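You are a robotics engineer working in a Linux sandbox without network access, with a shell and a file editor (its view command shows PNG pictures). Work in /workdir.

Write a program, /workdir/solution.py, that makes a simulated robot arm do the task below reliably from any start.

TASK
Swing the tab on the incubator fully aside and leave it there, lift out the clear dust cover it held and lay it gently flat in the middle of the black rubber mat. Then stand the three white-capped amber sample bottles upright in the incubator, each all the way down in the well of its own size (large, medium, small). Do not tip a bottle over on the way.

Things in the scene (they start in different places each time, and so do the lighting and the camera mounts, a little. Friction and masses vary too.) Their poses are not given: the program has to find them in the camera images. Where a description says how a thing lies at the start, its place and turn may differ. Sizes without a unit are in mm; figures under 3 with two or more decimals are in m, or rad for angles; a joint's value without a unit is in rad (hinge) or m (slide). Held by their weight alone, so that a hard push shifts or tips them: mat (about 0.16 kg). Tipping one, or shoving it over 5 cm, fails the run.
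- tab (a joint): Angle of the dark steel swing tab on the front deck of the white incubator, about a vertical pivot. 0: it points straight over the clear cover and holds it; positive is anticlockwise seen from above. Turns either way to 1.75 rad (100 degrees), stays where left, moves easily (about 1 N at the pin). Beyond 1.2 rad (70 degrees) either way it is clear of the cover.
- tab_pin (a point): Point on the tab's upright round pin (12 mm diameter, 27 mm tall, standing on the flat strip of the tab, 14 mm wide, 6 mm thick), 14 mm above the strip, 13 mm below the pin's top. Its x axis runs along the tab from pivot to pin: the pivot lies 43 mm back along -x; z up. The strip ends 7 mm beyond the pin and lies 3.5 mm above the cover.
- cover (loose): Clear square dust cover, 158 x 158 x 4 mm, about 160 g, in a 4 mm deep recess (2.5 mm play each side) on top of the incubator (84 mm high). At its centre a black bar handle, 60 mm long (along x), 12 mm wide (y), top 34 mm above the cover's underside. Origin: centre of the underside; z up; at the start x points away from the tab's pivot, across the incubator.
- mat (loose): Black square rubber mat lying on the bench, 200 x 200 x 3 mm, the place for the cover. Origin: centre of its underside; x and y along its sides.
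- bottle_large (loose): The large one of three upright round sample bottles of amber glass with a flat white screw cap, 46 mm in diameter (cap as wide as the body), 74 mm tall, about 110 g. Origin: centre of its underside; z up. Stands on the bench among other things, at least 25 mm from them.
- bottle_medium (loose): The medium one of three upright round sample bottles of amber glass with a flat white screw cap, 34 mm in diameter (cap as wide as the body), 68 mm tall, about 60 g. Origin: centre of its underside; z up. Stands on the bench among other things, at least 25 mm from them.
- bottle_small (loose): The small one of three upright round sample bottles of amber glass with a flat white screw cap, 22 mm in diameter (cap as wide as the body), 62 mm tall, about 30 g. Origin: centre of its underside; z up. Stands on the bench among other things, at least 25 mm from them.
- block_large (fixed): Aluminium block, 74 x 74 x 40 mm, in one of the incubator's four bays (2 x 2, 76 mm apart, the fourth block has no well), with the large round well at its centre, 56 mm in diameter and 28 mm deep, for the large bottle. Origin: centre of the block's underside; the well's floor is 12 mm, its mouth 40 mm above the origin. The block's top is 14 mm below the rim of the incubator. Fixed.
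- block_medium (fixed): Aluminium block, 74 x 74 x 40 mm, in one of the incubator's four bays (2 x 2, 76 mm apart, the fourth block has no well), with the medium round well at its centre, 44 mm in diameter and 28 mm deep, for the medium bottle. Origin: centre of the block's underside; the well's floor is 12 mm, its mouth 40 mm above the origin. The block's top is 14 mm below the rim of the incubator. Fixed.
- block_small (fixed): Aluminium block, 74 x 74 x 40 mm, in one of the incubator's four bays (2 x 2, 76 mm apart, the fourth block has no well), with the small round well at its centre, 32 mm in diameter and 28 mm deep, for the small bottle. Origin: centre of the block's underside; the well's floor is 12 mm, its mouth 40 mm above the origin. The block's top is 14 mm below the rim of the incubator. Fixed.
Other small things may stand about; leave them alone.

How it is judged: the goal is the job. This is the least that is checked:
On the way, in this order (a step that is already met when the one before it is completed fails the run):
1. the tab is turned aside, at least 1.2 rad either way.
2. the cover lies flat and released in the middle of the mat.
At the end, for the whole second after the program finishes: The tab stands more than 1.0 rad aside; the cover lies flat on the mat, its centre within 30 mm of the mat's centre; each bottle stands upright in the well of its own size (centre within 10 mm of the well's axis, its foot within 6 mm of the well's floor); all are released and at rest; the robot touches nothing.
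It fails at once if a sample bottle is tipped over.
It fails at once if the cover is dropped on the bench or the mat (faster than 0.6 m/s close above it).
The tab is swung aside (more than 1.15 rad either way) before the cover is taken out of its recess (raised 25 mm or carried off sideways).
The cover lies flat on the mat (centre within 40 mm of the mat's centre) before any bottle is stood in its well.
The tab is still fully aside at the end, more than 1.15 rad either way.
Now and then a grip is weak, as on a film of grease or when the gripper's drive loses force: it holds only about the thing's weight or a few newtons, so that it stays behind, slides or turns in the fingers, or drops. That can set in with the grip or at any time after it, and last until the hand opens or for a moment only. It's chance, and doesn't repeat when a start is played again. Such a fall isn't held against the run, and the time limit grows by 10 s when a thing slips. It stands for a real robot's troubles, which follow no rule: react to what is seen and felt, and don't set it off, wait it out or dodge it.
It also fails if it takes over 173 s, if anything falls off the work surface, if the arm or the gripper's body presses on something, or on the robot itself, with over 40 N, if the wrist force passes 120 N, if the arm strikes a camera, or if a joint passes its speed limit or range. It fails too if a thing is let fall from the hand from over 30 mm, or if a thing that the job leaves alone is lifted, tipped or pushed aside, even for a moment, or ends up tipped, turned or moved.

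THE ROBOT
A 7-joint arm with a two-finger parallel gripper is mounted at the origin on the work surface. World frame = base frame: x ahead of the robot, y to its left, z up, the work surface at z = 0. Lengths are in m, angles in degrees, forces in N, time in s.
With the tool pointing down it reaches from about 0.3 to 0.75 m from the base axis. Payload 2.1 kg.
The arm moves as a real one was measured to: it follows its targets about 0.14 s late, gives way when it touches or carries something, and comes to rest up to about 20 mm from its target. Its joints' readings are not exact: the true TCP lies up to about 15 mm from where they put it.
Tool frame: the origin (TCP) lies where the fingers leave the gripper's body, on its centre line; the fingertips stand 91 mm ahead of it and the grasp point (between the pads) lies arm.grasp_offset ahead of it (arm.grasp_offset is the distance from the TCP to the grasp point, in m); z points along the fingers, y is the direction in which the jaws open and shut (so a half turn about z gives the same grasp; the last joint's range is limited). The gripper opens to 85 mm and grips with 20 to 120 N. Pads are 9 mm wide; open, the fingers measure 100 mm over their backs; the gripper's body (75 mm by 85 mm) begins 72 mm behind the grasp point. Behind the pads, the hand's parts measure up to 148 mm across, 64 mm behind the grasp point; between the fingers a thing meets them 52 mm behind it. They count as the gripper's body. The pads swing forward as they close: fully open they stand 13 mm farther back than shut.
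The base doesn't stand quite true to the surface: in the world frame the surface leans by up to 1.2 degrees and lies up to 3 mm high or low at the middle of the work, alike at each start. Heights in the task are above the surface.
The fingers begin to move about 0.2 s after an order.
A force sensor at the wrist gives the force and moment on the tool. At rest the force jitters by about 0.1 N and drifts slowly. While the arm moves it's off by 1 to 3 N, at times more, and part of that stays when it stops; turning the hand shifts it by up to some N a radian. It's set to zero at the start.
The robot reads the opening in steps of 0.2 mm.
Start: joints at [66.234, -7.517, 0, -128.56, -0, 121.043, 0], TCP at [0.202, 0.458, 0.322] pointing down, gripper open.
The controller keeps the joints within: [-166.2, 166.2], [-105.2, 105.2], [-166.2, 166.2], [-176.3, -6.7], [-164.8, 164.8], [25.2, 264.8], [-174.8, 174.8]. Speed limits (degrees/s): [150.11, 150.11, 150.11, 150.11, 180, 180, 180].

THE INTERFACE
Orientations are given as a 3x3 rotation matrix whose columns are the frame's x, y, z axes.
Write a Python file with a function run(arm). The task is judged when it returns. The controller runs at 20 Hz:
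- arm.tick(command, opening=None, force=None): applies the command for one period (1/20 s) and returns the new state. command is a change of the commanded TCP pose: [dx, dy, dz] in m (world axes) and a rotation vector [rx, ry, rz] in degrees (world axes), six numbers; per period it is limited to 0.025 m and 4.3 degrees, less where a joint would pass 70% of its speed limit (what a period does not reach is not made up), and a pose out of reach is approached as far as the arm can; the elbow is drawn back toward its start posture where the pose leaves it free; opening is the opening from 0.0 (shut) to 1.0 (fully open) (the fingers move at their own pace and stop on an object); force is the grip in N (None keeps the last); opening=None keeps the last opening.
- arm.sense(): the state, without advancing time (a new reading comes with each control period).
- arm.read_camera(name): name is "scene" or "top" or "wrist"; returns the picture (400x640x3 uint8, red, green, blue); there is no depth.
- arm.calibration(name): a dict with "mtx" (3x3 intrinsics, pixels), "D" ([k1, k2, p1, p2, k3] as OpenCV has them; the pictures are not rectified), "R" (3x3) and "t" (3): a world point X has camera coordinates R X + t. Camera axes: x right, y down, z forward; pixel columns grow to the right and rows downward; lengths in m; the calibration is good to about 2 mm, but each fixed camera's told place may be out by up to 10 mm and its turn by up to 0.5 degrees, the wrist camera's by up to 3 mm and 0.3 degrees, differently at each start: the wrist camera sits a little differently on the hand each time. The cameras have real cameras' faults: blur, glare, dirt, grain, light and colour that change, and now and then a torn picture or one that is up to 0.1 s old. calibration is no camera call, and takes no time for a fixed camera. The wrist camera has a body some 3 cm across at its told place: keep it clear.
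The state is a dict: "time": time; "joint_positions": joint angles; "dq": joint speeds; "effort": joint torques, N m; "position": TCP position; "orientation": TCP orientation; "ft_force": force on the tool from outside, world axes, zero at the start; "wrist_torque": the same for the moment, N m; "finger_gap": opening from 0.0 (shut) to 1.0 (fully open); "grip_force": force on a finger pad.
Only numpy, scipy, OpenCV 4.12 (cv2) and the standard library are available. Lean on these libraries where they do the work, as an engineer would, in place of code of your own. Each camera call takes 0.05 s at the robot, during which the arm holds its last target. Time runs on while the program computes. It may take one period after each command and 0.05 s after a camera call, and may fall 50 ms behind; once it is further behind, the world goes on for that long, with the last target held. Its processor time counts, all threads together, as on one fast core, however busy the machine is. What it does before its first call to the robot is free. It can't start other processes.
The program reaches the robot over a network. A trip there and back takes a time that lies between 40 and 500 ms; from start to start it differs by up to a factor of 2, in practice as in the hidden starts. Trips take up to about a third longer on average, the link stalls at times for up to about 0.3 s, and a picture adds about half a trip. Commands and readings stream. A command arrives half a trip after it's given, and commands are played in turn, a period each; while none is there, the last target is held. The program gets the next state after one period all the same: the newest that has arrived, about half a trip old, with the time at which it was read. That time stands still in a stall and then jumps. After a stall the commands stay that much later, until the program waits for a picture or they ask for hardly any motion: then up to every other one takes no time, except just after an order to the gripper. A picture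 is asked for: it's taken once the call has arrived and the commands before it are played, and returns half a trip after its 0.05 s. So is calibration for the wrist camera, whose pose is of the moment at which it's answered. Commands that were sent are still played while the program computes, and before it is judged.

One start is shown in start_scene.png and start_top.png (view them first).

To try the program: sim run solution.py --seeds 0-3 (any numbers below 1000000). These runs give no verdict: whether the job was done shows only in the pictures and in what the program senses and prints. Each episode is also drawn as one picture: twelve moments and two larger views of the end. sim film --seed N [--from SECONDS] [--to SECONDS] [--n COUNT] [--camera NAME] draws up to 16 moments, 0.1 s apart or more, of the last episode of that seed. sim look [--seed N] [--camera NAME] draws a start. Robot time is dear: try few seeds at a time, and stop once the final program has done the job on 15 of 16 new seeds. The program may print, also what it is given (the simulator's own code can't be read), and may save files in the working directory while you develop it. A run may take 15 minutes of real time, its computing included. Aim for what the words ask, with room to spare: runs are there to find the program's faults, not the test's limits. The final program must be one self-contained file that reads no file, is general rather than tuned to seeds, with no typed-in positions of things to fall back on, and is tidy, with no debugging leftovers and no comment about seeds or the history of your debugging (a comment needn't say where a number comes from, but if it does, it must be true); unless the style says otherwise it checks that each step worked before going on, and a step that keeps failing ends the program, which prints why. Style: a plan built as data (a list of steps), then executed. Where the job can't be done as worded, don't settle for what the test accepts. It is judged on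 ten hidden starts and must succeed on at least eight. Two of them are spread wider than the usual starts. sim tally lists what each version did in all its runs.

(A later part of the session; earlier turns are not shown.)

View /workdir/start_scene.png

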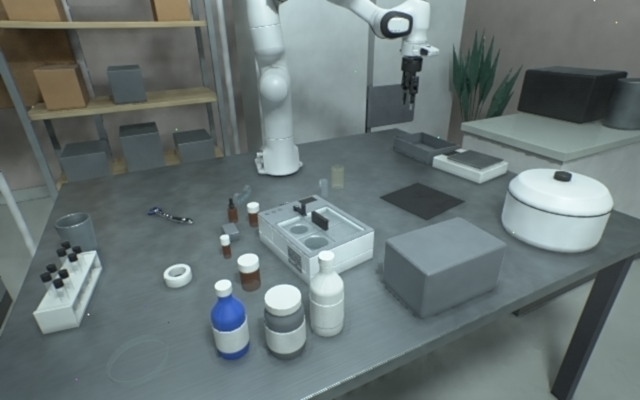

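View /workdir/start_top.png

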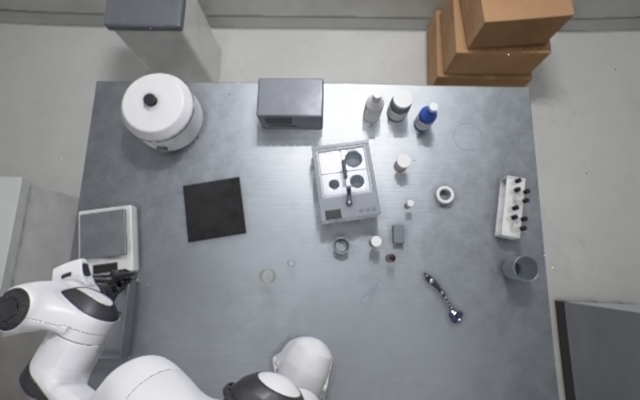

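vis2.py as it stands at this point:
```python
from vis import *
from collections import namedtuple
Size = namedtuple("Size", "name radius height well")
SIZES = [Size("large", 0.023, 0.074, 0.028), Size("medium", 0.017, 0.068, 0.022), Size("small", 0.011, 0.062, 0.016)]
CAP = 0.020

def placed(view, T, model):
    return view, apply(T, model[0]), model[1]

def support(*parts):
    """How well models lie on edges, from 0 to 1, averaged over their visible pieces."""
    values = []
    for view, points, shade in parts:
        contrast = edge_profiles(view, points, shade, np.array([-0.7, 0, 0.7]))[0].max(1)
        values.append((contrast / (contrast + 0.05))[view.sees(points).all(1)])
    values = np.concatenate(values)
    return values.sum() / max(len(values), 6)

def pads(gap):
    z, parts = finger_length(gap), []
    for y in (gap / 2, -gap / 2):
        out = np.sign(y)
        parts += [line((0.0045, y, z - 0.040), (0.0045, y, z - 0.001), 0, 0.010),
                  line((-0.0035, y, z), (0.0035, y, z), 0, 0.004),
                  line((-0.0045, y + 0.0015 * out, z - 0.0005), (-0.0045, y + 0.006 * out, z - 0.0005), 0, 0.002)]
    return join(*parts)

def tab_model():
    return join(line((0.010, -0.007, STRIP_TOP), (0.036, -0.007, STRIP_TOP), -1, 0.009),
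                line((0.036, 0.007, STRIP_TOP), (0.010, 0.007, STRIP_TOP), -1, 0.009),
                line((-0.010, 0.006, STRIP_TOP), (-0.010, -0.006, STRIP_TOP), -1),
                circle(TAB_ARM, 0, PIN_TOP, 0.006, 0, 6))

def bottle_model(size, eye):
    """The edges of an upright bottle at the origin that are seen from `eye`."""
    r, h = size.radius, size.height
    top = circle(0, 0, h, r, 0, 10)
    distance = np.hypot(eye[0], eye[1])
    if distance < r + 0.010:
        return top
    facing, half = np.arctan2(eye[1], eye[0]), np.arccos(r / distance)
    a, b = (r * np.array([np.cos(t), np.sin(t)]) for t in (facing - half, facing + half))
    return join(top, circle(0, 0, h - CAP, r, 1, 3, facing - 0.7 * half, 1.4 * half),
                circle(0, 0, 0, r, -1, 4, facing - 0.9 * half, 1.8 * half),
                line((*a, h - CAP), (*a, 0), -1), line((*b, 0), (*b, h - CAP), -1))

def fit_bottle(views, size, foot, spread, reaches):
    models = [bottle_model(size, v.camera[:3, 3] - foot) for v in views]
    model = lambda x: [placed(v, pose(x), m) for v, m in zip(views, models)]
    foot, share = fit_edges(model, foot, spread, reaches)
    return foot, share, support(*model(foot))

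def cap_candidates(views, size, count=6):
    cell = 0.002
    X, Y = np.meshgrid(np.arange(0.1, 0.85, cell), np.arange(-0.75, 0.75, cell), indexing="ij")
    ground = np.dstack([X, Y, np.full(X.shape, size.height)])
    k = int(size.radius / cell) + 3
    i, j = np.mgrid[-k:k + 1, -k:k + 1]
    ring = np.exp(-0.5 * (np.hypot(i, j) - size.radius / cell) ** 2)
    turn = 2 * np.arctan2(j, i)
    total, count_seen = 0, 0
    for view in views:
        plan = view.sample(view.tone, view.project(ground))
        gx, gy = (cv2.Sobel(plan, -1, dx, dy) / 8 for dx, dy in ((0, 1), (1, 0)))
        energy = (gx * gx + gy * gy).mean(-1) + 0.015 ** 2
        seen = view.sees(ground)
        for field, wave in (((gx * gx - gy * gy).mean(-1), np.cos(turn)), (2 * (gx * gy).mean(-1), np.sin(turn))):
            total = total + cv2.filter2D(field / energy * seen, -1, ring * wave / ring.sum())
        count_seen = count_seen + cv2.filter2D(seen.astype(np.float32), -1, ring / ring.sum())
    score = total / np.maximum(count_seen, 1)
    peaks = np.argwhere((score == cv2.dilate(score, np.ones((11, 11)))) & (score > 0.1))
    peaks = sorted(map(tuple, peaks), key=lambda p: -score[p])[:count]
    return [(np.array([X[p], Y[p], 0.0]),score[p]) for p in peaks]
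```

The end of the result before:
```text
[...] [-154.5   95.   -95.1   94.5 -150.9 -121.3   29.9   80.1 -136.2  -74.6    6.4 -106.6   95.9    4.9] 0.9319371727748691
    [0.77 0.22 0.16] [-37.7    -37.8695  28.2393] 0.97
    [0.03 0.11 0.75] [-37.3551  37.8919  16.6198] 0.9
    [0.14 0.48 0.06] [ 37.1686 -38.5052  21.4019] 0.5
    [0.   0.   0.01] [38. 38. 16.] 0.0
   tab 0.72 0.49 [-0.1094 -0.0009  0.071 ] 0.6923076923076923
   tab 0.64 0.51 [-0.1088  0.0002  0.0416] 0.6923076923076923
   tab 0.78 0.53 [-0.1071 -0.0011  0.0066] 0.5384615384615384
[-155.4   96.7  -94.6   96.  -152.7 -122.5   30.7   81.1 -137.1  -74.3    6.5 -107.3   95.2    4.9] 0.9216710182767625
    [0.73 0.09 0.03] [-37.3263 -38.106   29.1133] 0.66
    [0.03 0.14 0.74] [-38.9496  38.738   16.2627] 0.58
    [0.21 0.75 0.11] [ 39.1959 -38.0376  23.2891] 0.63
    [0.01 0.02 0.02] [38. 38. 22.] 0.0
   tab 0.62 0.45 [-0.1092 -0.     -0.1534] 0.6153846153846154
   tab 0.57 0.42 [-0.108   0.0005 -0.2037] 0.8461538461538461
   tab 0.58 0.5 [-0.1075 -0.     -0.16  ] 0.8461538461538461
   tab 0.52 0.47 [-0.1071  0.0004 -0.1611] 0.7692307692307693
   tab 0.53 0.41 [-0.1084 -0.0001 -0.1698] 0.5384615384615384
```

```bash
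cd /workdir; cat > solution.py <<'E'
"""Opens the incubator, lays its cover on the mat and stands three sample bottles in their wells.

The top camera gives the rough places of the incubator and the mat. Everything that has to be
exact is measured with the wrist camera, by fitting the things' outlines to edges in the picture,
so that the errors of the joint readings largely cancel. The job is the list PLAN at the end.
"""
import itertools
from collections import namedtuple

import cv2
import numpy as np
from scipy import fft
from scipy.optimize import least_squares
from scipy.spatial.transform import Rotation

cv2.setNumThreads(1)

# ------------------------------------------------------------------ shapes (m)
# The incubator's frame lies on the bench under the middle of its bays, x away from the tab's pivot.
# Rectangles are (x from, x to, y from, y to).
RIM, BLOCK_TOP, WELL_FLOOR, COVER_SEAT = 0.084, 0.070, 0.042, 0.080
BODY = (-0.1546, 0.096, -0.0947, 0.0947)
RECESS = (-0.0815, 0.0815, -0.0815, 0.0815)
DISPLAY = (-0.1516, -0.1216, 0.030, 0.080)
BUTTONS = [(-0.1365, y) for y in (-0.075, -0.055, -0.035)]
BAYS = [(x, y) for x in (-0.038, 0.038) for y in (-0.038, 0.038)]
PIVOT_X, TAB_ARM, STRIP_TOP, PIN_TOP, PIN_WIDTH = -0.107, 0.043, 0.0935, 0.1205, 0.012
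COVER, COVER_TOP = (-0.079, 0.079, -0.079, 0.079), 0.004
HANDLE, HANDLE_TOP, HANDLE_WIDTH = (-0.030, 0.030, -0.006, 0.006), 0.034, 0.012
MAT, MAT_TOP = (-0.1, 0.1, -0.1, 0.1), 0.003
CAP = 0.020
FULL_GAP = 0.085

Size = namedtuple("Size", "name radius height well")
LARGE = Size("large", 0.023, 0.074, 0.028)
MEDIUM = Size("medium", 0.017, 0.068, 0.022)
SMALL = Size("small", 0.011, 0.062, 0.016)
SIZES = (LARGE, MEDIUM, SMALL)


class StepFailed(Exception):
    """A step did not have the effect it should have."""


def require(condition, why):
    if not condition:
        raise StepFailed(why)


# ------------------------------------------------------------------ poses (4 x 4 matrices)
def pose(p=(0, 0, 0), rotvec=(0, 0, 0)):
    T = np.eye(4)
    T[:3, :3] = Rotation.from_rotvec(rotvec).as_matrix()
    T[:3, 3] = p
    return T


def flat(x, y, z=0.0, yaw=0.0):
    return pose((x, y, z), (0, 0, yaw))


def apply(T, points):
    return np.asarray(points, float) @ T[:3, :3].T + T[:3, 3]


def twist(start, end):
    """The shift and the rotation vector, in world axes, that lead from one pose to another."""
    return np.append(end[:3, 3] - start[:3, 3], Rotation.from_matrix(end[:3, :3] @ start[:3, :3].T).as_rotvec())


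def twisted(T, change):
    moved = pose(T[:3, 3] + change[:3], change[3:])
    moved[:3, :3] = moved[:3, :3] @ T[:3, :3]
    return moved


def yaw_of(T):
    return np.arctan2(T[1, 0], T[0, 0])


def wrap(angle, period=2 * np.pi):
    return (angle + period / 2) % period - period / 2


def finger_length(gap):
    """From the TCP to the fingertips; the pads swing back as they open."""
    return 0.091 - 0.013 * (gap / FULL_GAP) ** 2


def hand_at(point, yaw, ahead=0.0):
    """The hand pointing down, with `point` lying `ahead` of the TCP."""
    return flat(point[0], point[1], point[2] + ahead, yaw) @ np.diag([1.0, -1.0, -1.0, 1.0])


def raised(T, height):
    return pose((0, 0, height)) @ T


# ------------------------------------------------------------------ pictures
def camera_pose(calibration):
    T = np.eye(4)
    T[:3, :3], T[:3, 3] = calibration["R"], calibration["t"]
    return np.linalg.inv(T)


class View:
    """A picture with its camera's pose; wrist pictures also have the hand's pose and opening."""

    def __init__(self, image, calibration, camera, hand=None, gap=None):
        self.K, self.D = np.array(calibration["mtx"], float), np.array(calibration["D"], float)
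        self.camera, self.hand = camera, hand
        self.tone = np.log(cv2.GaussianBlur(image.astype(np.float32), (0, 0), 0.6) + 25.0)
        self.clear = np.zeros(image.shape[:2], np.uint8)
        self.clear[4:-4, 4:-4] = 1
        if hand is not None:
            self.mask_gripper(gap)

    def mask_gripper(self, gap):
        tip, half = finger_length(gap), gap / 2
        boxes = [((-0.007, 0.008), (half - 0.003, half + 0.012), (0.0, tip + 0.002)),
                 ((-0.014, 0.014), (half - 0.001, half + 0.030), (0.0, tip - 0.044)),
                 ((-0.019, 0.019), (half - 0.012, half + 0.036), (-0.02, tip - 0.060)),
                 ((-0.019, 0.030), (0.0, 0.080), (-0.04, 0.010))]
        for box, side in itertools.product(boxes, (1, -1)):
            corners = np.array(list(itertools.product(*box))) * (1, side, 1)
            cv2.fillConvexPoly(self.clear, cv2.convexHull(self.project(apply(self.hand, corners)).astype(np.int32)), 0)

    def project(self, points):
        X = (np.asarray(points, float) - self.camera[:3, 3]) @ self.camera[:3, :3]
        depth = np.maximum(X[..., 2], 1e-3)
        x, y = X[..., 0] / depth, X[..., 1] / depth
        r2 = np.minimum(x * x + y * y, 2.5)
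        lens = 1 + r2 * (self.D[0] + r2 * self.D[1])
        return np.stack([x * lens * self.K[0, 0] + self.K[0, 2], y * lens * self.K[1, 1] + self.K[1, 2]], -1)

    def sample(self, layer, pixels):
        grid = pixels.reshape(-1, pixels.shape[-2], 2).astype(np.float32)
        values = cv2.remap(layer, grid, None, cv2.INTER_LINEAR, borderMode=cv2.BORDER_REPLICATE)
        return values.reshape(pixels.shape[:-1] + layer.shape[2:])

    def sees(self, pixels):
        """Which pixels lie in the picture and off the gripper."""
        return self.sample(self.clear, pixels) > 0

    def plan(self, X, Y, z):
        """The picture as it would lie on a level grid, and where that is seen."""
        pixels = self.project(np.dstack([X, Y, np.full(X.shape, z)]))
        return self.sample(self.tone, pixels), self.sees(pixels)


# ------------------------------------------------------------------ outlines
# An outline is an array of short pieces of edge (piece, point, xyz), running anticlockwise seen from
# above, and a shade for each piece: -1 if the inside is the darker side, 1 if the brighter, 0 if either.
POINTS = 6


def pieces(points, shade):
    points = np.asarray(points, float).reshape(-1, POINTS, 3)
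    return points, np.full(len(points), shade)


def join(*outlines):
    return np.concatenate([o[0] for o in outlines]), np.concatenate([o[1] for o in outlines])


def line(a, b, shade=0, piece=0.025):
    a, b = np.array(a, float), np.array(b, float)
    n = POINTS * max(1, round(np.linalg.norm(b - a) / piece))
    return pieces(a + np.outer((np.arange(n) + 0.5) / n, b - a), shade)


def rectangle(box, z, shade=0, piece=0.025):
    x0, x1, y0, y1 = box
    corners = [(x0, y0, z), (x1, y0, z), (x1, y1, z), (x0, y1, z)]
    return join(*[line(corners[i - 1], corners[i], shade, piece) for i in range(4)])


def circle(x, y, z, r, shade=0, count=8, start=0.0, sweep=2 * np.pi):
    a = start + sweep * (np.arange(count * POINTS) + 0.5) / (count * POINTS)
    return pieces(np.column_stack([x + r * np.cos(a), y + r * np.sin(a), np.full(len(a), z)]), shade)


def bottle_outline(size, eye, foot=True):
    """What is seen of a bottle at the origin from `eye`; without `foot`, only its cap."""
    r, h = size.radius, size.height
    top = circle(0, 0, h, r, 0, 10)
    distance = np.hypot(eye[0], eye[1])
    if distance < r + 0.010:
        return top
    facing, half = np.arctan2(eye[1], eye[0]), np.arccos(r / distance)
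    cap = join(top, circle(0, 0, h - CAP, r, 1, 3, facing - 0.7 * half, 1.4 * half))
    a, b = (r * np.array([np.cos(t), np.sin(t)]) for t in (facing - half, facing + half))
    body = join(circle(0, 0, 0, r, -1, 4, facing - 0.9 * half, 1.8 * half),
                line((*a, h - CAP), (*a, 0), -1), line((*b, 0), (*b, h - CAP), -1))
    return join(cap, body) if foot else cap


def pad_outline(side):
    """The edges of an open finger's pad that the wrist camera sees, in the tool frame."""
    y, z = side * FULL_GAP / 2, finger_length(FULL_GAP)
    return join(line((0.0045, y, z - 0.040), (0.0045, y, z - 0.001), 0, 0.010),
                line((-0.0035, y, z), (0.0035, y, z), 0, 0.004),
                line((-0.0045, y + side * 0.0015, z - 0.0005), (-0.0045, y + side * 0.006, z - 0.0005), 0, 0.002))


PADS = join(pad_outline(1), pad_outline(-1))
HOUSING = join(rectangle(BODY, RIM), rectangle(RECESS, RIM), rectangle(DISPLAY, RIM, -1, 0.012))
INCUBATOR = join(HOUSING, circle(PIVOT_X, 0, STRIP_TOP + 0.0025, 0.005, 1, 4),
                 *[circle(x, y, RIM + 0.001, 0.006, 0, 4) for x, y in BUTTONS])
CLOSED_INCUBATOR = join(HOUSING, rectangle(HANDLE, COVER_SEAT + 0.02, -1, 0.012),
                        rectangle((PIVOT_X - 0.01, PIVOT_X + 0.05, -0.007, 0.007), STRIP_TOP, -1, 0.02))
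TAB = join(line((0.010, -0.007, STRIP_TOP), (0.036, -0.007, STRIP_TOP), -1, 0.009),
           line((0.036, 0.007, STRIP_TOP), (0.010, 0.007, STRIP_TOP), -1, 0.009),
           line((-0.010, 0.006, STRIP_TOP), (-0.010, -0.006, STRIP_TOP), -1),
           circle(TAB_ARM, 0, PIN_TOP, 0.006, 0, 6))
MAT_OUTLINE = rectangle(MAT, MAT_TOP, -1)
COVER_OUTLINE = join(rectangle(COVER, COVER_TOP), rectangle(HANDLE, HANDLE_TOP, 0, 0.012))


# ------------------------------------------------------------------ matching outlines to pictures
def placed(view, T, outline):
    return view, apply(T, outline[0]), outline[1]


def edge_profiles(view, points, shade, offsets):
    """The contrast across each piece when shifted by each offset (pixels); its pixels and normals."""
    pixels = view.project(points)
    along = np.gradient(pixels, axis=1)
    along /= np.linalg.norm(along, axis=-1, keepdims=True) + 1e-9
    inward = np.stack([along[..., 1], -along[..., 0]], -1)
    at = pixels[:, :, None] + inward[:, :, None] * offsets[:, None]
    half = 0.75 * inward[:, :, None]
    step = (view.sample(view.tone, at + half) - view.sample(view.tone, at - half)).mean(1)
    signed = np.maximum(step.mean(-1) * shade[:, None], 0)
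    return np.where(shade[:, None] == 0, np.sqrt((step ** 2).mean(-1)), signed), pixels, inward


def support(parts, masked=True):
    """How well placed outlines lie on edges, from 0 to 1, averaged over their visible pieces."""
    values = []
    for view, points, shade in parts:
        contrast, pixels, _ = edge_profiles(view, points, shade, np.array([-0.7, 0, 0.7]))
        contrast = contrast.max(1)[view.sees(pixels).all(1) | (not masked)]
        values.extend(contrast / (contrast + 0.05))
    return sum(values) / max(len(values), 8)


def nearest_edges(view, points, shade, reach, masked):
    """For each piece: the pixels of the edge found within reach, their normals, a weight, if it is seen."""
    offsets = np.arange(-reach - 0.5, reach + 0.75, 0.5)
    contrast, pixels, inward = edge_profiles(view, points, shade, offsets)
    before, here, after = contrast[:, :-2], contrast[:, 1:-1], contrast[:, 2:]
    peaks = here * (here >= np.maximum(before, after))
    best = np.arange(len(peaks)), np.argmax(peaks * np.exp(-0.5 * (offsets[1:-1] / reach) ** 2), 1)
    a, b, c = before[best], peaks[best], after[best]
    shift = offsets[1:-1][best[1]] + 0.25 * np.clip((c - a) / np.maximum(2 * b - a - c, 1e-6), -1, 1)
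    seen = view.sees(pixels).all(1) | (not masked)
    weight = seen * (b > 0.012) * np.sqrt(np.minimum(b / 0.06, 1))
    return pixels + inward * shift[:, None, None], inward, weight, seen


def fit_edges(model, start, spread, reaches, masked=True):
    """Moves the placed outlines model(x) onto the edges in their pictures, searching ever closer.

    `spread` says how far each parameter may be from `start`. Returns the parameters and the
    share of the visible pieces that lie on an edge.
    """
    start, spread = np.array(start, float), np.array(spread, float)
    u = np.zeros(len(start))
    for reach in reaches:
        edges = [nearest_edges(*part, reach, masked) for part in model(start + u * spread)]
        weight, seen = (np.concatenate([e[k] for e in edges]) for k in (2, 3))

        def misses(v):
            return np.concatenate([((view.project(points) - pixels) * inward).sum(-1).mean(1)
                                   for (view, points, _), (pixels, inward, _, _) in zip(model(start + v * spread), edges)])

        miss = misses(u)
        slope = np.column_stack([(misses(u + d) - miss) * 100 for d in np.eye(len(u)) / 100])
        miss = miss - slope @ u

        def residuals(v):
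            e = (miss + slope @ v) / (0.25 + 0.1 * reach)
            return np.append(weight * np.sign(e) * np.sqrt(np.log1p(e * e)), 0.7 * v)

        u = least_squares(residuals, u, method="lm", max_nfev=200).x
    return start + u * spread, np.sum((np.abs(miss + slope @ u) < 0.9) & (weight > 0)) / max(seen.sum(), 8)


def fit_pose(view, outline, T, spread, reaches):
    x, share = fit_edges(lambda x: [placed(view, T @ pose(x[:3], x[3:]), outline)], np.zeros(6), spread, reaches)
    return T @ pose(x[:3], x[3:]), share


def search_outline(view, outline, centre, half, cell, yaws):
    """The level pose that matches an outline best within `half` (x, y) of `centre`, and its score."""
    points, shade = outline
    X, Y = np.meshgrid(*[c + np.arange(-h, h, cell) for c, h in zip(centre, half)], indexing="ij")
    plan, seen = view.plan(X, Y, centre[2] + np.median(points[..., 2]))
    gx, gy = np.gradient(cv2.GaussianBlur(plan.mean(-1), (0, 0), 0.8))
    size = np.hypot(gx, gy) + 1e-9
    gx, gy, strength = gx / size, gy / size, seen * size / (size + 0.02)
    fields = [cv2.GaussianBlur(f * strength, (0, 0), 0.7) for f in (gx, gy, gx * gx - gy * gy, 2 * gx * gy)]
    shape = [fft.next_fast_len(n + int(np.abs(points[..., :2]).max() / cell), real=True) for n in X.shape]
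    spectra = fft.rfft2(np.array(fields), shape)
    matches = []
    for yaw in yaws:
        turned = apply(flat(0, 0, 0, yaw), points)[..., :2]
        along = np.gradient(turned, axis=1)
        along /= np.linalg.norm(along, axis=-1, keepdims=True)
        nx, ny, s = -along[..., 1], along[..., 0], shade[:, None]
        cells = tuple(np.moveaxis(np.round(-turned / cell).astype(int) % shape, -1, 0))
        kernels = np.zeros([4] + shape, np.float32)
        for kernel, w in zip(kernels, (s * nx, s * ny, (s == 0) * (nx * nx - ny * ny), (s == 0) * 2 * nx * ny)):
            np.add.at(kernel, cells, w / nx.size)
        score = fft.irfft2((spectra * fft.rfft2(kernels)).sum(0), shape)[:X.shape[0], :X.shape[1]]
        at = np.unravel_index(np.argmax(score), score.shape)
        matches.append((score[at], X[at], Y[at], yaw))
    score, x, y, yaw = max(matches)
    return flat(x, y, centre[2], yaw), score


# ------------------------------------------------------------------ finding the things
def degrees(start, stop, step):
    return np.radians(np.arange(start, stop + step / 2, step))


def mount_error(views):
    """How far the open fingers appear shifted in the tool frame, and the fit's share."""
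    def model(x):
        return [placed(v, v.hand @ pose(x), PADS) for v in views]

    steps = np.arange(-0.005, 0.0051, 0.001)
    start = max(itertools.product(steps, steps, [0]), key=lambda x: support(model(x), masked=False))
    return fit_edges(model, start, [0.002] * 3, (2.5, 1.5, 1), masked=False)


def find_incubator(view, near, search=False):
    if search:
        near, _ = search_outline(view, CLOSED_INCUBATOR, near[:3, 3], (0.2, 0.2), 0.002, yaw_of(near) + degrees(-6, 6, 1.5))
    return fit_pose(view, INCUBATOR, near, [0.004, 0.004, 0.008, 0.02, 0.02, 0.02], (6, 3, 2, 1.5))


def find_tab(sights):
    """The tab's angle from (view, incubator pose) pairs, and the fit's share."""
    def model(x):
        return [placed(view, T @ flat(PIVOT_X, 0, 0, x[0]), TAB) for view, T in sights]

    start = max(np.arange(-1.8, 1.8, 0.03), key=lambda a: support(model([a])))
    (angle,), share = fit_edges(model, [start], [0.05], (2, 1.5))
    return angle, share


def find_wells(view, incubator):
    """The bay of each size's well, and the support of the least clear one."""
    score = {(size, bay): support([placed(view, incubator, circle(*bay, BLOCK_TOP, size.well + 0.0005, -1, 12))])
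             for size in SIZES for bay in BAYS}
    bays = max(itertools.permutations(BAYS, 3), key=lambda b: sum(score[pair] for pair in zip(SIZES, b)))
    return dict(zip(SIZES, bays)), min(score[pair] for pair in zip(SIZES, bays))


def roundness(view, X, Y, z, radius):
    """How much of a circle is seen about each grid point at a height: the match and the part in view."""
    r = radius / (X[1, 0] - X[0, 0])
    i, j = np.mgrid[-int(r) - 3:int(r) + 4, -int(r) - 3:int(r) + 4]
    ring = np.exp(-0.5 * (np.hypot(i, j) - r) ** 2)
    ring, turn = ring / ring.sum(), 2 * np.arctan2(j, i)
    plan, seen = view.plan(X, Y, z)
    gy, gx = (cv2.Sobel(plan.mean(-1), -1, a, 1 - a) / 8 for a in (1, 0))
    energy = gx * gx + gy * gy + 0.012 ** 2
    return (cv2.filter2D(seen * (gx * gx - gy * gy) / energy, -1, ring * np.cos(turn))
            + cv2.filter2D(seen * 2 * gx * gy / energy, -1, ring * np.sin(turn)),
            cv2.filter2D(seen.astype(np.float32), -1, ring))


def bottle_candidates(views, size, X, Y, allowed, count):
    """The places on the grid where a cap and a foot of this size are best seen."""
    score = 0
    for z, weight in ((size.height, 0.65), (0.0, 0.35)):
        match, seen = np.sum([roundness(v, X, Y, z, size.radius) for v in views], 0)
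        score = score + weight * cv2.dilate(match / np.maximum(seen, 0.8), np.ones((3, 3)))
    score = cv2.GaussianBlur(score, (0, 0), 1) * allowed
    peaks = np.argwhere((score == cv2.dilate(score, np.ones((9, 9)))) & (score > 0.1))
    return [np.array([X[p], Y[p], 0.0]) for p in sorted(map(tuple, peaks), key=lambda p: -score[p])[:count]]


def cap_whiteness(view, size, foot):
    """How much brighter the cap is than the glass (log ratio) less its unevenness; None if unseen."""
    eye = view.camera[:3, 3] - foot
    top = view.project(foot + np.concatenate([circle(0, 0, size.height, k * size.radius, 0, 2)[0] for k in (0.2, 0.7)]))
    glass = view.project(foot + circle(0, 0, (size.height - CAP) / 2, size.radius, 0, 2, np.arctan2(eye[1], eye[0]) - 0.6, 1.2)[0])
    if view.sees(top).mean() < 0.7 or view.sees(glass).mean() < 0.7 or np.hypot(eye[0], eye[1]) < size.radius + 0.15 * eye[2]:
        return None
    top, glass = (view.sample(view.tone, p)[view.sees(p)].mean(-1) for p in (top, glass))
    return np.median(top) - np.median(glass) - 2 * top.std()


def fit_bottle(view, size, foot, spread, reaches, whole=True):
    """The foot of an upright bottle near `foot`, and how well it fits from 0 to 1."""
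    outline = bottle_outline(size, view.camera[:3, 3] - foot, whole)
    foot, share = fit_edges(lambda x: [placed(view, pose(x), outline)], foot, spread, reaches)
    return foot, (share + support([placed(view, pose(foot), outline)])) / 2


def find_bottle(views, size, X, Y, allowed):
    """The best standing bottle of this size on the grid: (quality, foot)."""
    found = [(0.0, None)]
    for start in bottle_candidates(views, size, X, Y, allowed, 10):
        fits = []
        for view in views:
            if view.sees(view.project(start + circle(0, 0, size.height, size.radius)[0])).mean() > 0.7:
                foot, quality = fit_bottle(view, size, start, [0.003, 0.003, 0.004], (3, 1.5))
                fits.append((foot, quality, cap_whiteness(view, size, foot)))
        whiteness = [f[2] for f in fits if f[2] is not None]
        if whiteness:
            quality = np.mean([f[1] for f in fits]) * np.clip(np.mean(whiteness) / 0.12, 0, 1)
            found.append((quality, np.mean([f[0] for f in fits], 0)))
    return max(found, key=lambda f: f[0])


def find_held_bottle(view, size, grip):
    """The bottle's pose in the tool frame near its pose `grip`: it may have slid or turned in the pads."""
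    def at(x):
        pads = pose((0, 0, finger_length(2 * size.radius) - 0.010))
        return pads @ pose(rotvec=(0, x[3], 0)) @ np.linalg.inv(pads) @ pose(x[:3]) @ grip

    outline = bottle_outline(size, apply(np.linalg.inv(view.hand @ grip), view.camera[:3, 3]))

    def model(x):
        return [placed(view, view.hand @ at(x), outline)]

    slide = max(np.arange(-0.004, 0.028, 0.001), key=lambda z: support(model((0, 0, z, 0))))
    x, share = fit_edges(model, (0, 0, slide, 0), (0.001, 0.001, 0.003, 0.03), (3, 2, 1.5))
    return at(x), share


# ------------------------------------------------------------------ the arm
PERIOD = 0.05
LINKS = [(0, 0.333, 0), (0, 0, -1), (0, 0.316, 1), (0.0825, 0, 1), (-0.0825, 0.384, -1), (0, 0, 1), (0.088, 0, 1)]
FLANGE, TCP = 0.107, 0.2078
# The arm is pulled to its target as by springs, and each joint sticks until its torque (N m)
# leaves the band STEADY +- FRICTION.
JOINT_STIFFNESS = np.diag([40.0, 30, 50, 25, 35, 25, 10])
FLANGE_STIFFNESS = np.diag([750.0, 750, 750, 15, 15, 15])
STEADY = np.array([0.0, -2.3, 0.0, 1.2, 0.0, 0.17, 0.08])
FRICTION = np.array([0.6, 1.6, 0.5, 1.25, 1.0, 0.3, 0.35])


def jacobians(joints):
    """The Jacobians at the flange and at the TCP; LINKS are (a, d, sin alpha) in modified DH form."""
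    T, axes, origins = np.eye(4), [], []
    for (a, d, s), q in zip(LINKS, joints):
        c, cq, sq = 1 - abs(s), np.cos(q), np.sin(q)
        T = T @ np.array([[cq, -sq, 0, a], [sq * c, cq * c, -s, -s * d], [sq * s, cq * s, c, c * d], [0, 0, 0, 1]])
        axes.append(T[:3, 2])
        origins.append(T[:3, 3])
    return [np.hstack([np.cross(axes, T[:3, 3] + ahead * T[:3, 2] - origins), axes]).T for ahead in (FLANGE, TCP)]


def cylindrical(T):
    return np.array([np.hypot(T[0, 3], T[1, 3]), np.arctan2(T[1, 3], T[0, 3]), T[2, 3], yaw_of(T)])


def ease(u):
    u = np.clip(u, 0, 1)
    return u * u * (3 - 2 * u)


class Robot:
    """Moves the hand with the joints' friction compensated, and takes pictures at rest."""

    def __init__(self, arm):
        self.arm, self.state = arm, arm.sense()
        self.goal = self.sent = self.hand
        self.sliding, self.trim = np.zeros(7), np.zeros(6)
        self.opening, self.force = 1.0, 40.0
        self.lens = arm.calibration("wrist")
        self.mount = np.linalg.inv(self.hand) @ camera_pose(self.lens)
        self.trips = []

    @property
    def hand(self):
        T = np.eye(4)
        T[:3, :3], T[:3, 3] = self.state["orientation"], self.state["position"]
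        return T

    @property
    def gap(self):
        return self.state["finger_gap"] * FULL_GAP

    @property
    def lag(self):
        """The periods that pass until a command shows in the readings."""
        return int(np.median(self.trips or [0.3]) / PERIOD) + 3

    def tick(self, goal=None, correction=np.zeros(6)):
        """One period toward `goal`, aiming past it by what the moving joints need to slide."""
        goal = self.goal if goal is None else goal
        at_flange, at_tcp = jacobians(np.radians(self.state["joint_positions"]))
        turns = np.linalg.lstsq(np.delete(at_tcp, 2, 1), twist(self.goal, goal) + correction, rcond=0.01)[0]
        turns = np.insert(turns, 2, turns[0])
        self.sliding = np.clip(self.sliding + np.clip(turns / np.radians(0.03), -1, 1), -1, 1)
        self.goal, self.trim = goal, self.trim + correction
        stiffness = JOINT_STIFFNESS + at_flange.T @ FLANGE_STIFFNESS @ at_flange
        lead = at_tcp @ np.linalg.solve(stiffness, STEADY + FRICTION * self.sliding)
        step = twist(self.sent, twisted(goal, lead + self.trim))
        step /= max(1, np.linalg.norm(step[:3]) / 0.024, np.linalg.norm(step[3:]) / np.radians(4.2))
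        self.sent = twisted(self.sent, step)
        self.state = self.arm.tick(np.append(step[:3], np.degrees(step[3:])), self.opening, self.force)

    def move(self, *goals, speed=0.3, watch=None):
        """Moves through hand-down poses in arcs about the base, rounding the corners a little."""
        start = here = cylindrical(self.goal)
        legs, begin = [], 0.0
        for goal in goals:
            there = cylindrical(goal)
            there[3] = there[1] + wrap(there[3] - there[1])
            change = there - here
            length = np.linalg.norm(change[:3] * (1, max(here[0], there[0]), 1))
            duration = max(0.25 + length / speed, 1.5 * abs(change[3]) / np.radians(78))
            legs.append((begin, duration, change))
            here, begin = there, begin + duration - min(0.25, 0.25 * duration)
        for t in np.arange(PERIOD, max(b + d for b, d, _ in legs) + PERIOD, PERIOD):
            r, bearing, z, yaw = start + sum(change * ease((t - b) / d) for b, d, change in legs)
            self.tick(hand_at((r * np.cos(bearing), r * np.sin(bearing), z), yaw))
            if watch:
                watch()

    def wait(self, least, reading, tolerance):
        """Holds the goal for `least` periods, then until a reading has stopped changing."""
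        history = []
        for i in range(least + 30):
            self.tick()
            history.append((self.state["time"], reading()))
            earlier = [value for t, value in history if t < self.state["time"] - 0.09]
            if i + 1 >= least and earlier and np.linalg.norm(history[-1][1] - earlier[-1]) < tolerance:
                return

    def rest(self):
        self.wait(self.lag + 2, lambda: apply(self.hand, [(0, 0, 0.09), (0.05, 0, 0)]), 0.0004)

    def settle(self, tolerance=0.0012):
        """Comes to rest and trims the command until the fingertips are where they should be."""
        self.rest()
        for _ in range(3):
            miss = apply(self.goal, (0, 0, 0.08)) - apply(self.hand, (0, 0, 0.08))
            if np.linalg.norm(miss * (1, 1, 0.6)) < tolerance:
                return
            correction = np.append(miss, np.zeros(3)) * 0.4
            self.tick(correction=correction)
            self.tick(correction=correction)
            self.rest()

    def lower(self, goal, speed, limit):
        """Goes straight down to `goal`, or until pushed back with `limit` N. Returns if that happened."""
        forces = []
        for _ in range(3):
            self.tick()
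            forces.append(self.state["ft_force"][2])
        start, free = self.goal, np.mean(forces)
        change = twist(start, goal)
        steps = max(1, int(np.linalg.norm(change[:3]) / speed / PERIOD))
        for i in range(steps + self.lag + 3):
            self.tick(twisted(start, change * min(1, (i + 1) / steps)))
            forces.append(self.state["ft_force"][2])
            if min(forces[-2:]) - free > limit:
                self.tick(raised(self.goal, self.hand[2, 3] - self.goal[2, 3] - 0.001))
                self.rest()
                return True
        return False

    def set_gap(self, gap, force=None):
        self.opening, self.force = gap / FULL_GAP, force or self.force

    def grip(self, gap, force=None):
        """Opens or shuts the fingers and waits for them."""
        self.set_gap(gap, force)
        self.wait(self.lag + 5, lambda: self.gap, 0.0003)

    def picture(self, name):
        before = self.arm.sense()["time"]
        image = self.arm.read_camera(name)
        self.state = self.arm.sense()
        self.trips.append(max(self.state["time"] - before - 0.05, 0) / 1.5)
        return image

    def look(self, rested=False):
        if not rested:
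            self.rest()
        image = self.picture("wrist")
        return View(image, self.lens, self.hand @ self.mount, self.hand, self.gap)

    def overhead(self):
        calibration = self.arm.calibration("top")
        return View(self.picture("top"), calibration, camera_pose(calibration))


# ------------------------------------------------------------------ the job
TRAVEL = 0.30           # height of the TCP on the way with an empty hand
CARRY = 0.155           # height of the underside of a carried thing
TAB_ASIDE = 1.55
REACH = (0.30, 0.82)
SEARCH_BEARINGS = np.radians([20, 42, 0, -22, -44, 64])


class Job:
    """The steps of the job, and what is known about the things."""

    def __init__(self, arm):
        self.robot = Robot(arm)
        self.incubator = self.mat = self.cover = self.tab = None
        self.sights, self.bays, self.bottles = [], {}, {}

    def travel(self, *goals, height=TRAVEL):
        """Goes to the goals with an empty hand, rising first if the way is long."""
        here = self.robot.goal
        if np.linalg.norm(goals[0][:2, 3] - here[:2, 3]) > 0.10:
            over = [raised(T, height - T[2, 3]) for T in (here, goals[0]) if T[2, 3] < height - 0.005]
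            goals = (*over, *goals)
        self.robot.move(*goals)

    def view_incubator(self, x=0.0, y=0.0, z=0.26, search=False):
        self.robot.set_gap(FULL_GAP)
        self.travel(hand_at(apply(self.incubator, (x, y, z)), yaw_of(self.incubator)))
        for _ in range(2):
            view = self.robot.look()
            T, share = find_incubator(view, self.incubator, search)
            print("inc", np.round(T[:3, 3] * 1000, 1), np.round(Rotation.from_matrix(T[:3, :3]).as_euler("xyz", degrees=True), 2), round(share, 2))  # DEV
            if share > 0.5:
                self.incubator = T
                self.sights.append((view, T))
                return view
        raise StepFailed("the wrist camera does not find the incubator")

    # -------------------------------------------------------------- getting ready
    def survey(self):
        view = self.robot.overhead()
        middle, half = (0.5, 0, 0), (0.45, 0.7)
        self.incubator, score = search_outline(view, CLOSED_INCUBATOR, middle, half, 0.004, degrees(-88, 88, 4))
        require(score > 0.3, "the top camera does not find the incubator")
        self.mat, score = search_outline(view, MAT_OUTLINE, middle, half, 0.005, degrees(-44, 44, 4))
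        require(score > 0.5, "the top camera does not find the mat")

    def measure_mat(self):
        """Returns the wrist picture of the mat."""
        bearing = np.arctan2(self.mat[1, 3], self.mat[0, 3])
        self.robot.set_gap(FULL_GAP)
        self.travel(hand_at(self.mat[:3, 3] + (0.02 * np.cos(bearing), 0.02 * np.sin(bearing), TRAVEL), bearing))
        view = self.robot.look()
        near, _ = search_outline(view, MAT_OUTLINE, self.mat[:3, 3], (0.18, 0.18), 0.003, yaw_of(self.mat) + degrees(-6, 6, 2))
        T, share = fit_pose(view, MAT_OUTLINE, near, [0.004, 0.004, 0.008, 0.01, 0.01, 0.02], (6, 3, 1.5))
        print("mat", np.round(T[:3, 3] * 1000, 1), np.round(self.mat[:3, 3] * 1000, 1), round(share, 2))  # DEV
        require(share > 0.5, "the wrist camera does not find the mat")
        self.mat = T
        return view

    def calibrate(self):
        """Corrects the wrist camera's mount by where the fingers appear, against several backgrounds."""
        views = [self.measure_mat(), self.view_incubator(0.0, 0.03, TRAVEL, search=True), self.view_incubator(-0.03)]
        shift, share = mount_error(views)
        print("mount", np.round(shift * 1000, 2), share)  # DEV
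        require(share > 0.5 and np.abs(shift).max() < 0.008, "the fingers are not seen where they should be")
        self.robot.mount = pose(-shift) @ self.robot.mount
        last = views[-1]
        self.incubator = last.hand @ pose(-shift) @ np.linalg.inv(last.hand) @ self.incubator
        self.tab, share = find_tab(self.sights[-2:])
        print("tab", self.tab, share)  # DEV

    # -------------------------------------------------------------- the tab
    def swing_tab(self):
        robot = self.robot

        def on_pin(angle):
            tab = self.incubator @ flat(PIVOT_X, 0, 0, angle)
            return hand_at(apply(tab, (TAB_ARM, 0, STRIP_TOP + 0.009)), yaw_of(tab), finger_length(PIN_WIDTH))

        start, end = self.tab, np.copysign(TAB_ASIDE, self.tab)
        robot.set_gap(0.036)
        self.travel(raised(on_pin(start), 0.028))
        robot.settle()
        blocked = robot.lower(on_pin(start), 0.04, 6)
        if not blocked:
            robot.settle()
            robot.grip(0, 20)
            print("pin gap", robot.gap, robot.state["ft_force"])  # DEV
            if abs(robot.gap - PIN_WIDTH) < 0.003:
                for u in ease(np.linspace(0, 1, 10 + int(25 * abs(end - start)))):
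                    robot.tick(on_pin(start + u * (end - start)))
                robot.rest()
                print("pin gap", robot.gap, robot.state["ft_force"])  # DEV
            robot.grip(0.036)
        robot.move(raised(robot.goal, 0.04))

    def check_tab(self):
        self.view_incubator()
        self.tab, share = find_tab(self.sights[-1:])
        print("tab", self.tab, share)  # DEV
        require(abs(self.tab) > 1.35 and share > 0.4, f"the tab stands at {self.tab:.2f} rad")

    # -------------------------------------------------------------- the cover
    def holding(self, width, what):
        require(abs(self.robot.gap - width) < 0.004, f"the {what} is not in the fingers")

    def move_cover(self):
        robot = self.robot
        cover = self.incubator @ pose((0, 0, COVER_SEAT))
        tips = COVER_TOP + 0.007
        below = tips + finger_length(HANDLE_WIDTH)
        grasp = hand_at(cover[:3, 3], yaw_of(cover), below)
        robot.set_gap(0.040)
        self.travel(raised(grasp, 0.033))
        robot.settle()
        require(not robot.lower(grasp, 0.05, 6), "the fingers met something beside the handle")
        robot.settle(0.002)
        robot.grip(0, 70)
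        print("handle gap", robot.gap, robot.state["ft_force"])  # DEV

        def watch():
            self.holding(HANDLE_WIDTH, "cover")

        watch()
        robot.move(raised(grasp, 0.015), speed=0.05, watch=watch)
        robot.look()  # DEV
        yaw = yaw_of(cover) + wrap(yaw_of(self.mat) - yaw_of(cover), np.pi / 2)
        laid = hand_at(apply(self.mat, (0, 0, MAT_TOP)), yaw, below)
        robot.move(raised(grasp, CARRY - cover[2, 3]), raised(laid, CARRY), raised(laid, 0.03), speed=0.22, watch=watch)
        robot.settle(0.003)
        robot.look(True)  # DEV
        touched = robot.lower(raised(laid, -0.015), 0.025, 3.5)
        print("cover down", touched, (robot.hand[:3, 3] - laid[:3, 3]) * 1000, robot.state["ft_force"])  # DEV
        robot.grip(0.040)
        robot.move(raised(robot.goal, 0.04))

    def check_cover(self):
        self.robot.set_gap(FULL_GAP)
        self.robot.move(raised(self.robot.goal, 0.08))
        view = self.robot.look()
        near, score = search_outline(view, COVER_OUTLINE, apply(self.mat, (0, 0, MAT_TOP)), (0.14, 0.14), 0.002, yaw_of(self.robot.goal) + degrees(-6, 6, 2))
        T, share = fit_pose(view, COVER_OUTLINE, near, [0.004, 0.004, 0.004, 0.02, 0.02, 0.02], (4, 2, 1.5))
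        print("cover", score, share, (T[:3, 3] - self.mat[:3, 3]) * 1000)  # DEV

    # -------------------------------------------------------------- the bottles
    def measure_wells(self):
        view = self.view_incubator(0.01)
        self.bays, clarity = find_wells(view, self.incubator)
        print("wells", {s.name: b for s, b in self.bays.items()}, clarity)  # DEV
        require(clarity > 0.35, "the wells are not seen clearly")

    def distance_to_incubator(self, points):
        x, y = np.moveaxis(apply(np.linalg.inv(self.incubator), points)[..., :2], -1, 0)
        return np.hypot(x - np.clip(x, *BODY[:2]), y - np.clip(y, *BODY[2:]))

    def search_bottles(self):
        """Looks over the bench within reach, first on the side away from the mat."""
        X, Y = np.meshgrid(np.arange(0.15, REACH[1], 0.0025), np.arange(-0.7, 0.7, 0.0025), indexing="ij")
        allowed = ((np.hypot(X, Y) > REACH[0]) & (np.hypot(X, Y) < REACH[1])
                   & (self.distance_to_incubator(np.dstack([X, Y, 0 * X])) > 0.02))
        side = np.sign(self.incubator[1, 3] - self.mat[1, 3])
        self.robot.set_gap(FULL_GAP)
        views, best = [], {size: (0.0, None) for size in SIZES}
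        for bearing in side * SEARCH_BEARINGS:
            self.travel(hand_at((0.63 * np.cos(bearing), 0.63 * np.sin(bearing), 0.34), bearing))
            views.append(self.robot.look())
            if len(views) < 2:
                continue
            for size in SIZES:
                if best[size][0] < 0.55:
                    best[size] = max(best[size], find_bottle(views[-2:], size, X, Y, allowed), key=lambda f: f[0])
            print("bottles", {s.name: (round(q, 2), f is not None and np.round(f * 1000)) for s, (q, f) in best.items()})  # DEV
            if min(quality for quality, _ in best.values()) > 0.55:
                break
        for size, (quality, foot) in best.items():
            require(quality > 0.4, f"the {size.name} bottle is not found")
            self.bottles[size] = foot

    def grasp_yaw(self, size):
        """The hand's yaw, near the incubator's, that keeps the fingers' backs clear of tall neighbours."""
        foot = self.bottles[size]
        backs = np.array([(x, y * (size.radius + 0.040), 0) for x in (-0.014, 0.014) for y in (-1, -0.6, 0.6, 1)])

        def merit(turn):
            points = apply(flat(*foot, yaw_of(self.incubator) + turn), backs)
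            room = [self.distance_to_incubator(points).min()]
            room += [np.linalg.norm((points - other)[:, :2], axis=1).min() - s.radius
                     for s, other in self.bottles.items() if s != size]
            return min(*room, 0.010) - 0.002 * abs(turn)

        return yaw_of(self.incubator) + max(degrees(-90, 90, 10), key=merit)

    def move_bottle(self, size):
        robot, width = self.robot, 2 * size.radius
        yaw, depth = self.grasp_yaw(size), 0.4 * size.height
        below = size.height - depth + finger_length(width)
        robot.set_gap(FULL_GAP)
        self.travel(raised(hand_at(self.bottles[size], yaw, below), depth + 0.030))
        view = robot.look()
        foot, quality = fit_bottle(view, size, self.bottles[size], [0.005, 0.005, 0.004], (10, 5, 2.5, 1.5))
        print(size.name, np.round(foot * 1000, 1), np.round((foot - self.bottles[size]) * 1000, 1), round(quality, 2), np.degrees(yaw))  # DEV
        require(quality > 0.5, f"the {size.name} bottle is not where it was seen")
        self.bottles[size] = foot
        grasp = hand_at(foot, yaw, below)
        robot.set_gap(width + 0.020)
        robot.move(raised(grasp, depth + 0.008))
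        robot.settle()
        require(not robot.lower(grasp, 0.05, 5), f"the fingers met something at the {size.name} bottle")
        robot.settle()
        robot.grip(0, 50)

        def watch():
            self.holding(width, f"{size.name} bottle")

        watch()
        grip = np.linalg.inv(robot.hand) @ flat(*foot, yaw)
        print("gripped", robot.gap, np.round(grip[:3, 3] * 1000, 1), robot.state["ft_force"])  # DEV
        grip[1, 3] = 0
        robot.move(raised(grasp, 0.015), speed=0.08, watch=watch)
        held, share = find_held_bottle(robot.look(), size, grip)
        print("held", np.round(twist(grip, held) * 1000, 1), share)  # DEV
        seat = apply(self.incubator, (*self.bays[size], WELL_FLOOR))
        seated = hand_at(seat, yaw_of(self.incubator), below)
        robot.move(raised(grasp, CARRY), raised(seated, CARRY - WELL_FLOOR), raised(seated, 0.058), speed=0.28, watch=watch)
        held, share = find_held_bottle(robot.look(), size, grip)
        print("held", np.round(twist(grip, held) * 1000, 1), share)  # DEV
        seated = pose(seat - apply(seated, held[:3, 3])) @ seated
        robot.move(raised(seated, BLOCK_TOP - WELL_FLOOR + 0.008))
        robot.settle()
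        touched = robot.lower(raised(seated, -0.012), 0.03, 3.5)
        print("down", touched, np.round((apply(robot.hand, held[:3, 3]) - seat) * 1000, 1), robot.state["ft_force"])  # DEV
        require(robot.hand[2, 3] - seated[2, 3] < 0.010, "the bottle did not go down into its well")
        robot.grip(width + 0.014)
        robot.move(raised(robot.goal, depth + 0.02), speed=0.1)
        del self.bottles[size]

    def check_bottle(self, size):
        self.robot.set_gap(FULL_GAP)
        self.robot.move(raised(self.robot.goal, 0.02))
        seat = apply(self.incubator, (*self.bays[size], WELL_FLOOR))
        foot, quality = fit_bottle(self.robot.look(), size, seat, [0.004, 0.004, 0.004], (8, 4, 2, 1.5), whole=False)
        print("seated", np.round((foot - seat) * 1000, 1), quality, self.robot.state["time"])  # DEV


Step = namedtuple("Step", "name action check args tries", defaults=(None, (), 3))

PLAN = [
    Step("find the incubator and the mat", Job.survey),
    Step("measure them with the wrist camera", Job.calibrate),
    Step("swing the tab aside", Job.swing_tab, Job.check_tab),
    Step("lay the cover on the mat", Job.move_cover, Job.check_cover, tries=1),
    Step("tell the wells apart", Job.measure_wells),
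    Step("find the bottles", Job.search_bottles, tries=1),
    *[Step(f"stand the {size.name} bottle in its well", Job.move_bottle, Job.check_bottle, (size,), 1) for size in SIZES],
    Step("see that the tab is still aside", Job.check_tab),
]


def run(arm):
    job = Job(arm)
    for step in PLAN:
        for attempt in range(1, step.tries + 1):
            try:
                step.action(job, *step.args)
                if step.check:
                    step.check(job, *step.args)
                print(f"{job.robot.state['time']:6.1f} s  done: {step.name}")
                break
            except StepFailed as failure:
                print(f"{job.robot.state['time']:6.1f} s  try {attempt} failed: {step.name}: {failure}")
        else:
            print(f"Stopped: could not {step.name}.")
            return
E
cat > tail.py <<'E'


import pickle, os, time as _t
np.set_printoptions(precision=2, suppress=True, linewidth=150)
_run = run
def run(arm):
    pics, log = [], []
    _tick, _look, _over = Robot.tick, Robot.look, Robot.picture
    def tick(self, *a, **k):
        _tick(self, *a, **k); log.append((self.state, self.goal, self.opening, self.trim))
    def picture(self, name):
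        im = _over(self, name); pics.append((name, im, self.hand, self.gap, self.mount, self.state['time'], self.lens if name=='wrist' else arm.calibration(name))); return im
    Robot.tick, Robot.picture = tick, picture
    try:
        _run(arm)
    finally:
        name = 'r/%d.pkl' % int(_t.time() * 1000 % 1e9)
        pickle.dump((pics, log), open(name, 'wb')); print('saved', name)
E
mkdir -p r; cat > go.sh <<'E'
cat solution.py tail.py > dev.py; sim run dev.py --seeds $1 | tee -a runs.log
E
python -c "import solution" && bash go.sh 0
```

```text
seed 0: ran (125.67 s, 1.56 s of it while the program computed)
  peaks (forces smoothed over 0.04 s; joint_speed as a share of its limit): {'wrist_N': 9.18, 'joint_speed': 0.41}
  printed:
       0.5 s  done: find the incubator and the mat
    mat [539.2 402.7  -5.3] [535. 395.   0.] 1.0
    inc [597.8  88.4   2.2] [ -0.53  -0.97 -11.41] 0.86
    inc [598.4  88.5   3.6] [ -0.92  -1.44 -11.1 ] 0.86
    mount [ 0.21 -0.25 -4.15] 0.875
    tab 0.2541490114768099 0.6923076923076923
       8.2 s  done: measure them with the wrist camera
    pin gap 0.010600117096018736 [-0.53 -1.71  1.22]
    pin gap 0.010600117096018736 [-1.39  1.48  0.72]
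    inc [597.8  88.1  -1. ] [ -1.18  -1.21 -11.02] 0.82
    tab 1.519387798200649 0.6153846153846154
      22.5 s  done: swing the tab aside
    handle gap 0.008904098360655739 [ 1.35 -1.27  0.69]
    cover down True [ 1.14 -3.88  1.27] [ 0.89 -1.37  0.81]
    cover 0.6945038 0.9705882352941176 [ 0.74 -5.35  2.94]
      42.2 s  done: lay the cover on the mat
    inc [597.   88.7  -2.6] [ -1.09  -0.57 -10.98] 0.85
    wells {'large': (-0.038, 0.038), 'medium': (-0.038, -0.038), 'small': (0.038, 0.038)} 0.8496567397909383
      45.3 s  done: tell the wells apart
    bottles {'large': (np.float64(0.69), array([ 370., -326.,    1.])), 'medium': (np.float64(0.69), array([ 690., -229.,   -1.])), 'small': (np.float64(0.64), array([ 573., -232.,   -3.]))}
      50.7 s  done: find the bottles
    large [ 369.8 -324.1    0.8] [-0.   1.5 -0.4] 0.55 -10.978177672621914
    gripped 0.04409648711943794 [ -1.6  -0.3 133.4] [ 1.39 -1.47 -1.46]
    held [ 1.8  0.2 -2.1 -0.  32.8  0. ] 0.5454545454545454
    held [ 0.7  0.3 -2.  -0.  16.3  0. ] 0.45454545454545453
    down True [ 1.8  0.3 -0.4] [ 0.92 -1.18 -1.12]
    seated [ 0.5  1.2 -0.3] 0.6599644585208699 75.7333
      75.7 s  done: stand the large bottle in its well
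    medium [ 686.9 -227.1    0.4] [-2.8  1.6  1.6] 0.53 -10.978177672621914
    gripped 0.032224355971896955 [ -0.5   1.3 131.5] [ 0.92 -1.1  -0.58]
    held [ 3.   1.9 -3.9  0.  50.4  0. ] 0.75
    held [ -1.3  -0.5  18.2   0.  -20.2  -0. ] 0.3076923076923077
    down False [-1.7 -2.1 -8.7] [ 0.83 -1.04 -0.45]
    seated [ 0.1 -2.  -4.7] 0.6691999325187845 99.3417
      99.3 s  done: stand the medium bottle in its well
    small [ 573.4 -230.5   -2.8] [0.4 1.1 0.7] 0.54 -10.978177672621914
    gripped 0.019716217798594848 [ -1.    0.3 127.8] [ 1.12 -0.93 -0.16]
    held [ 2.7  0.8 -3.2  0.  55.2 -0. ] 0.625
    held [-0.3 -1.4 18.1  0.  -7.8  0. ] 0.45454545454545453
    down True [ 1.5 -2.   3.7] [ 0.9  -1.02 -0.31]
    seated [ 2.5 -1.6 -2.3] 0.6456240418920238 122.475
     122.5 s  done: stand the small bottle in its well
    inc [597.9  88.   -1. ] [ -1.12  -1.17 -11.03] 0.81
    tab 1.5270604052763708 0.5384615384615384
     124.1 s  done: see that the tab is still aside
    saved r/227081766.pkl
seed 0 drawn, picture: /workdir/pics/film_6_0.png
1 run
```

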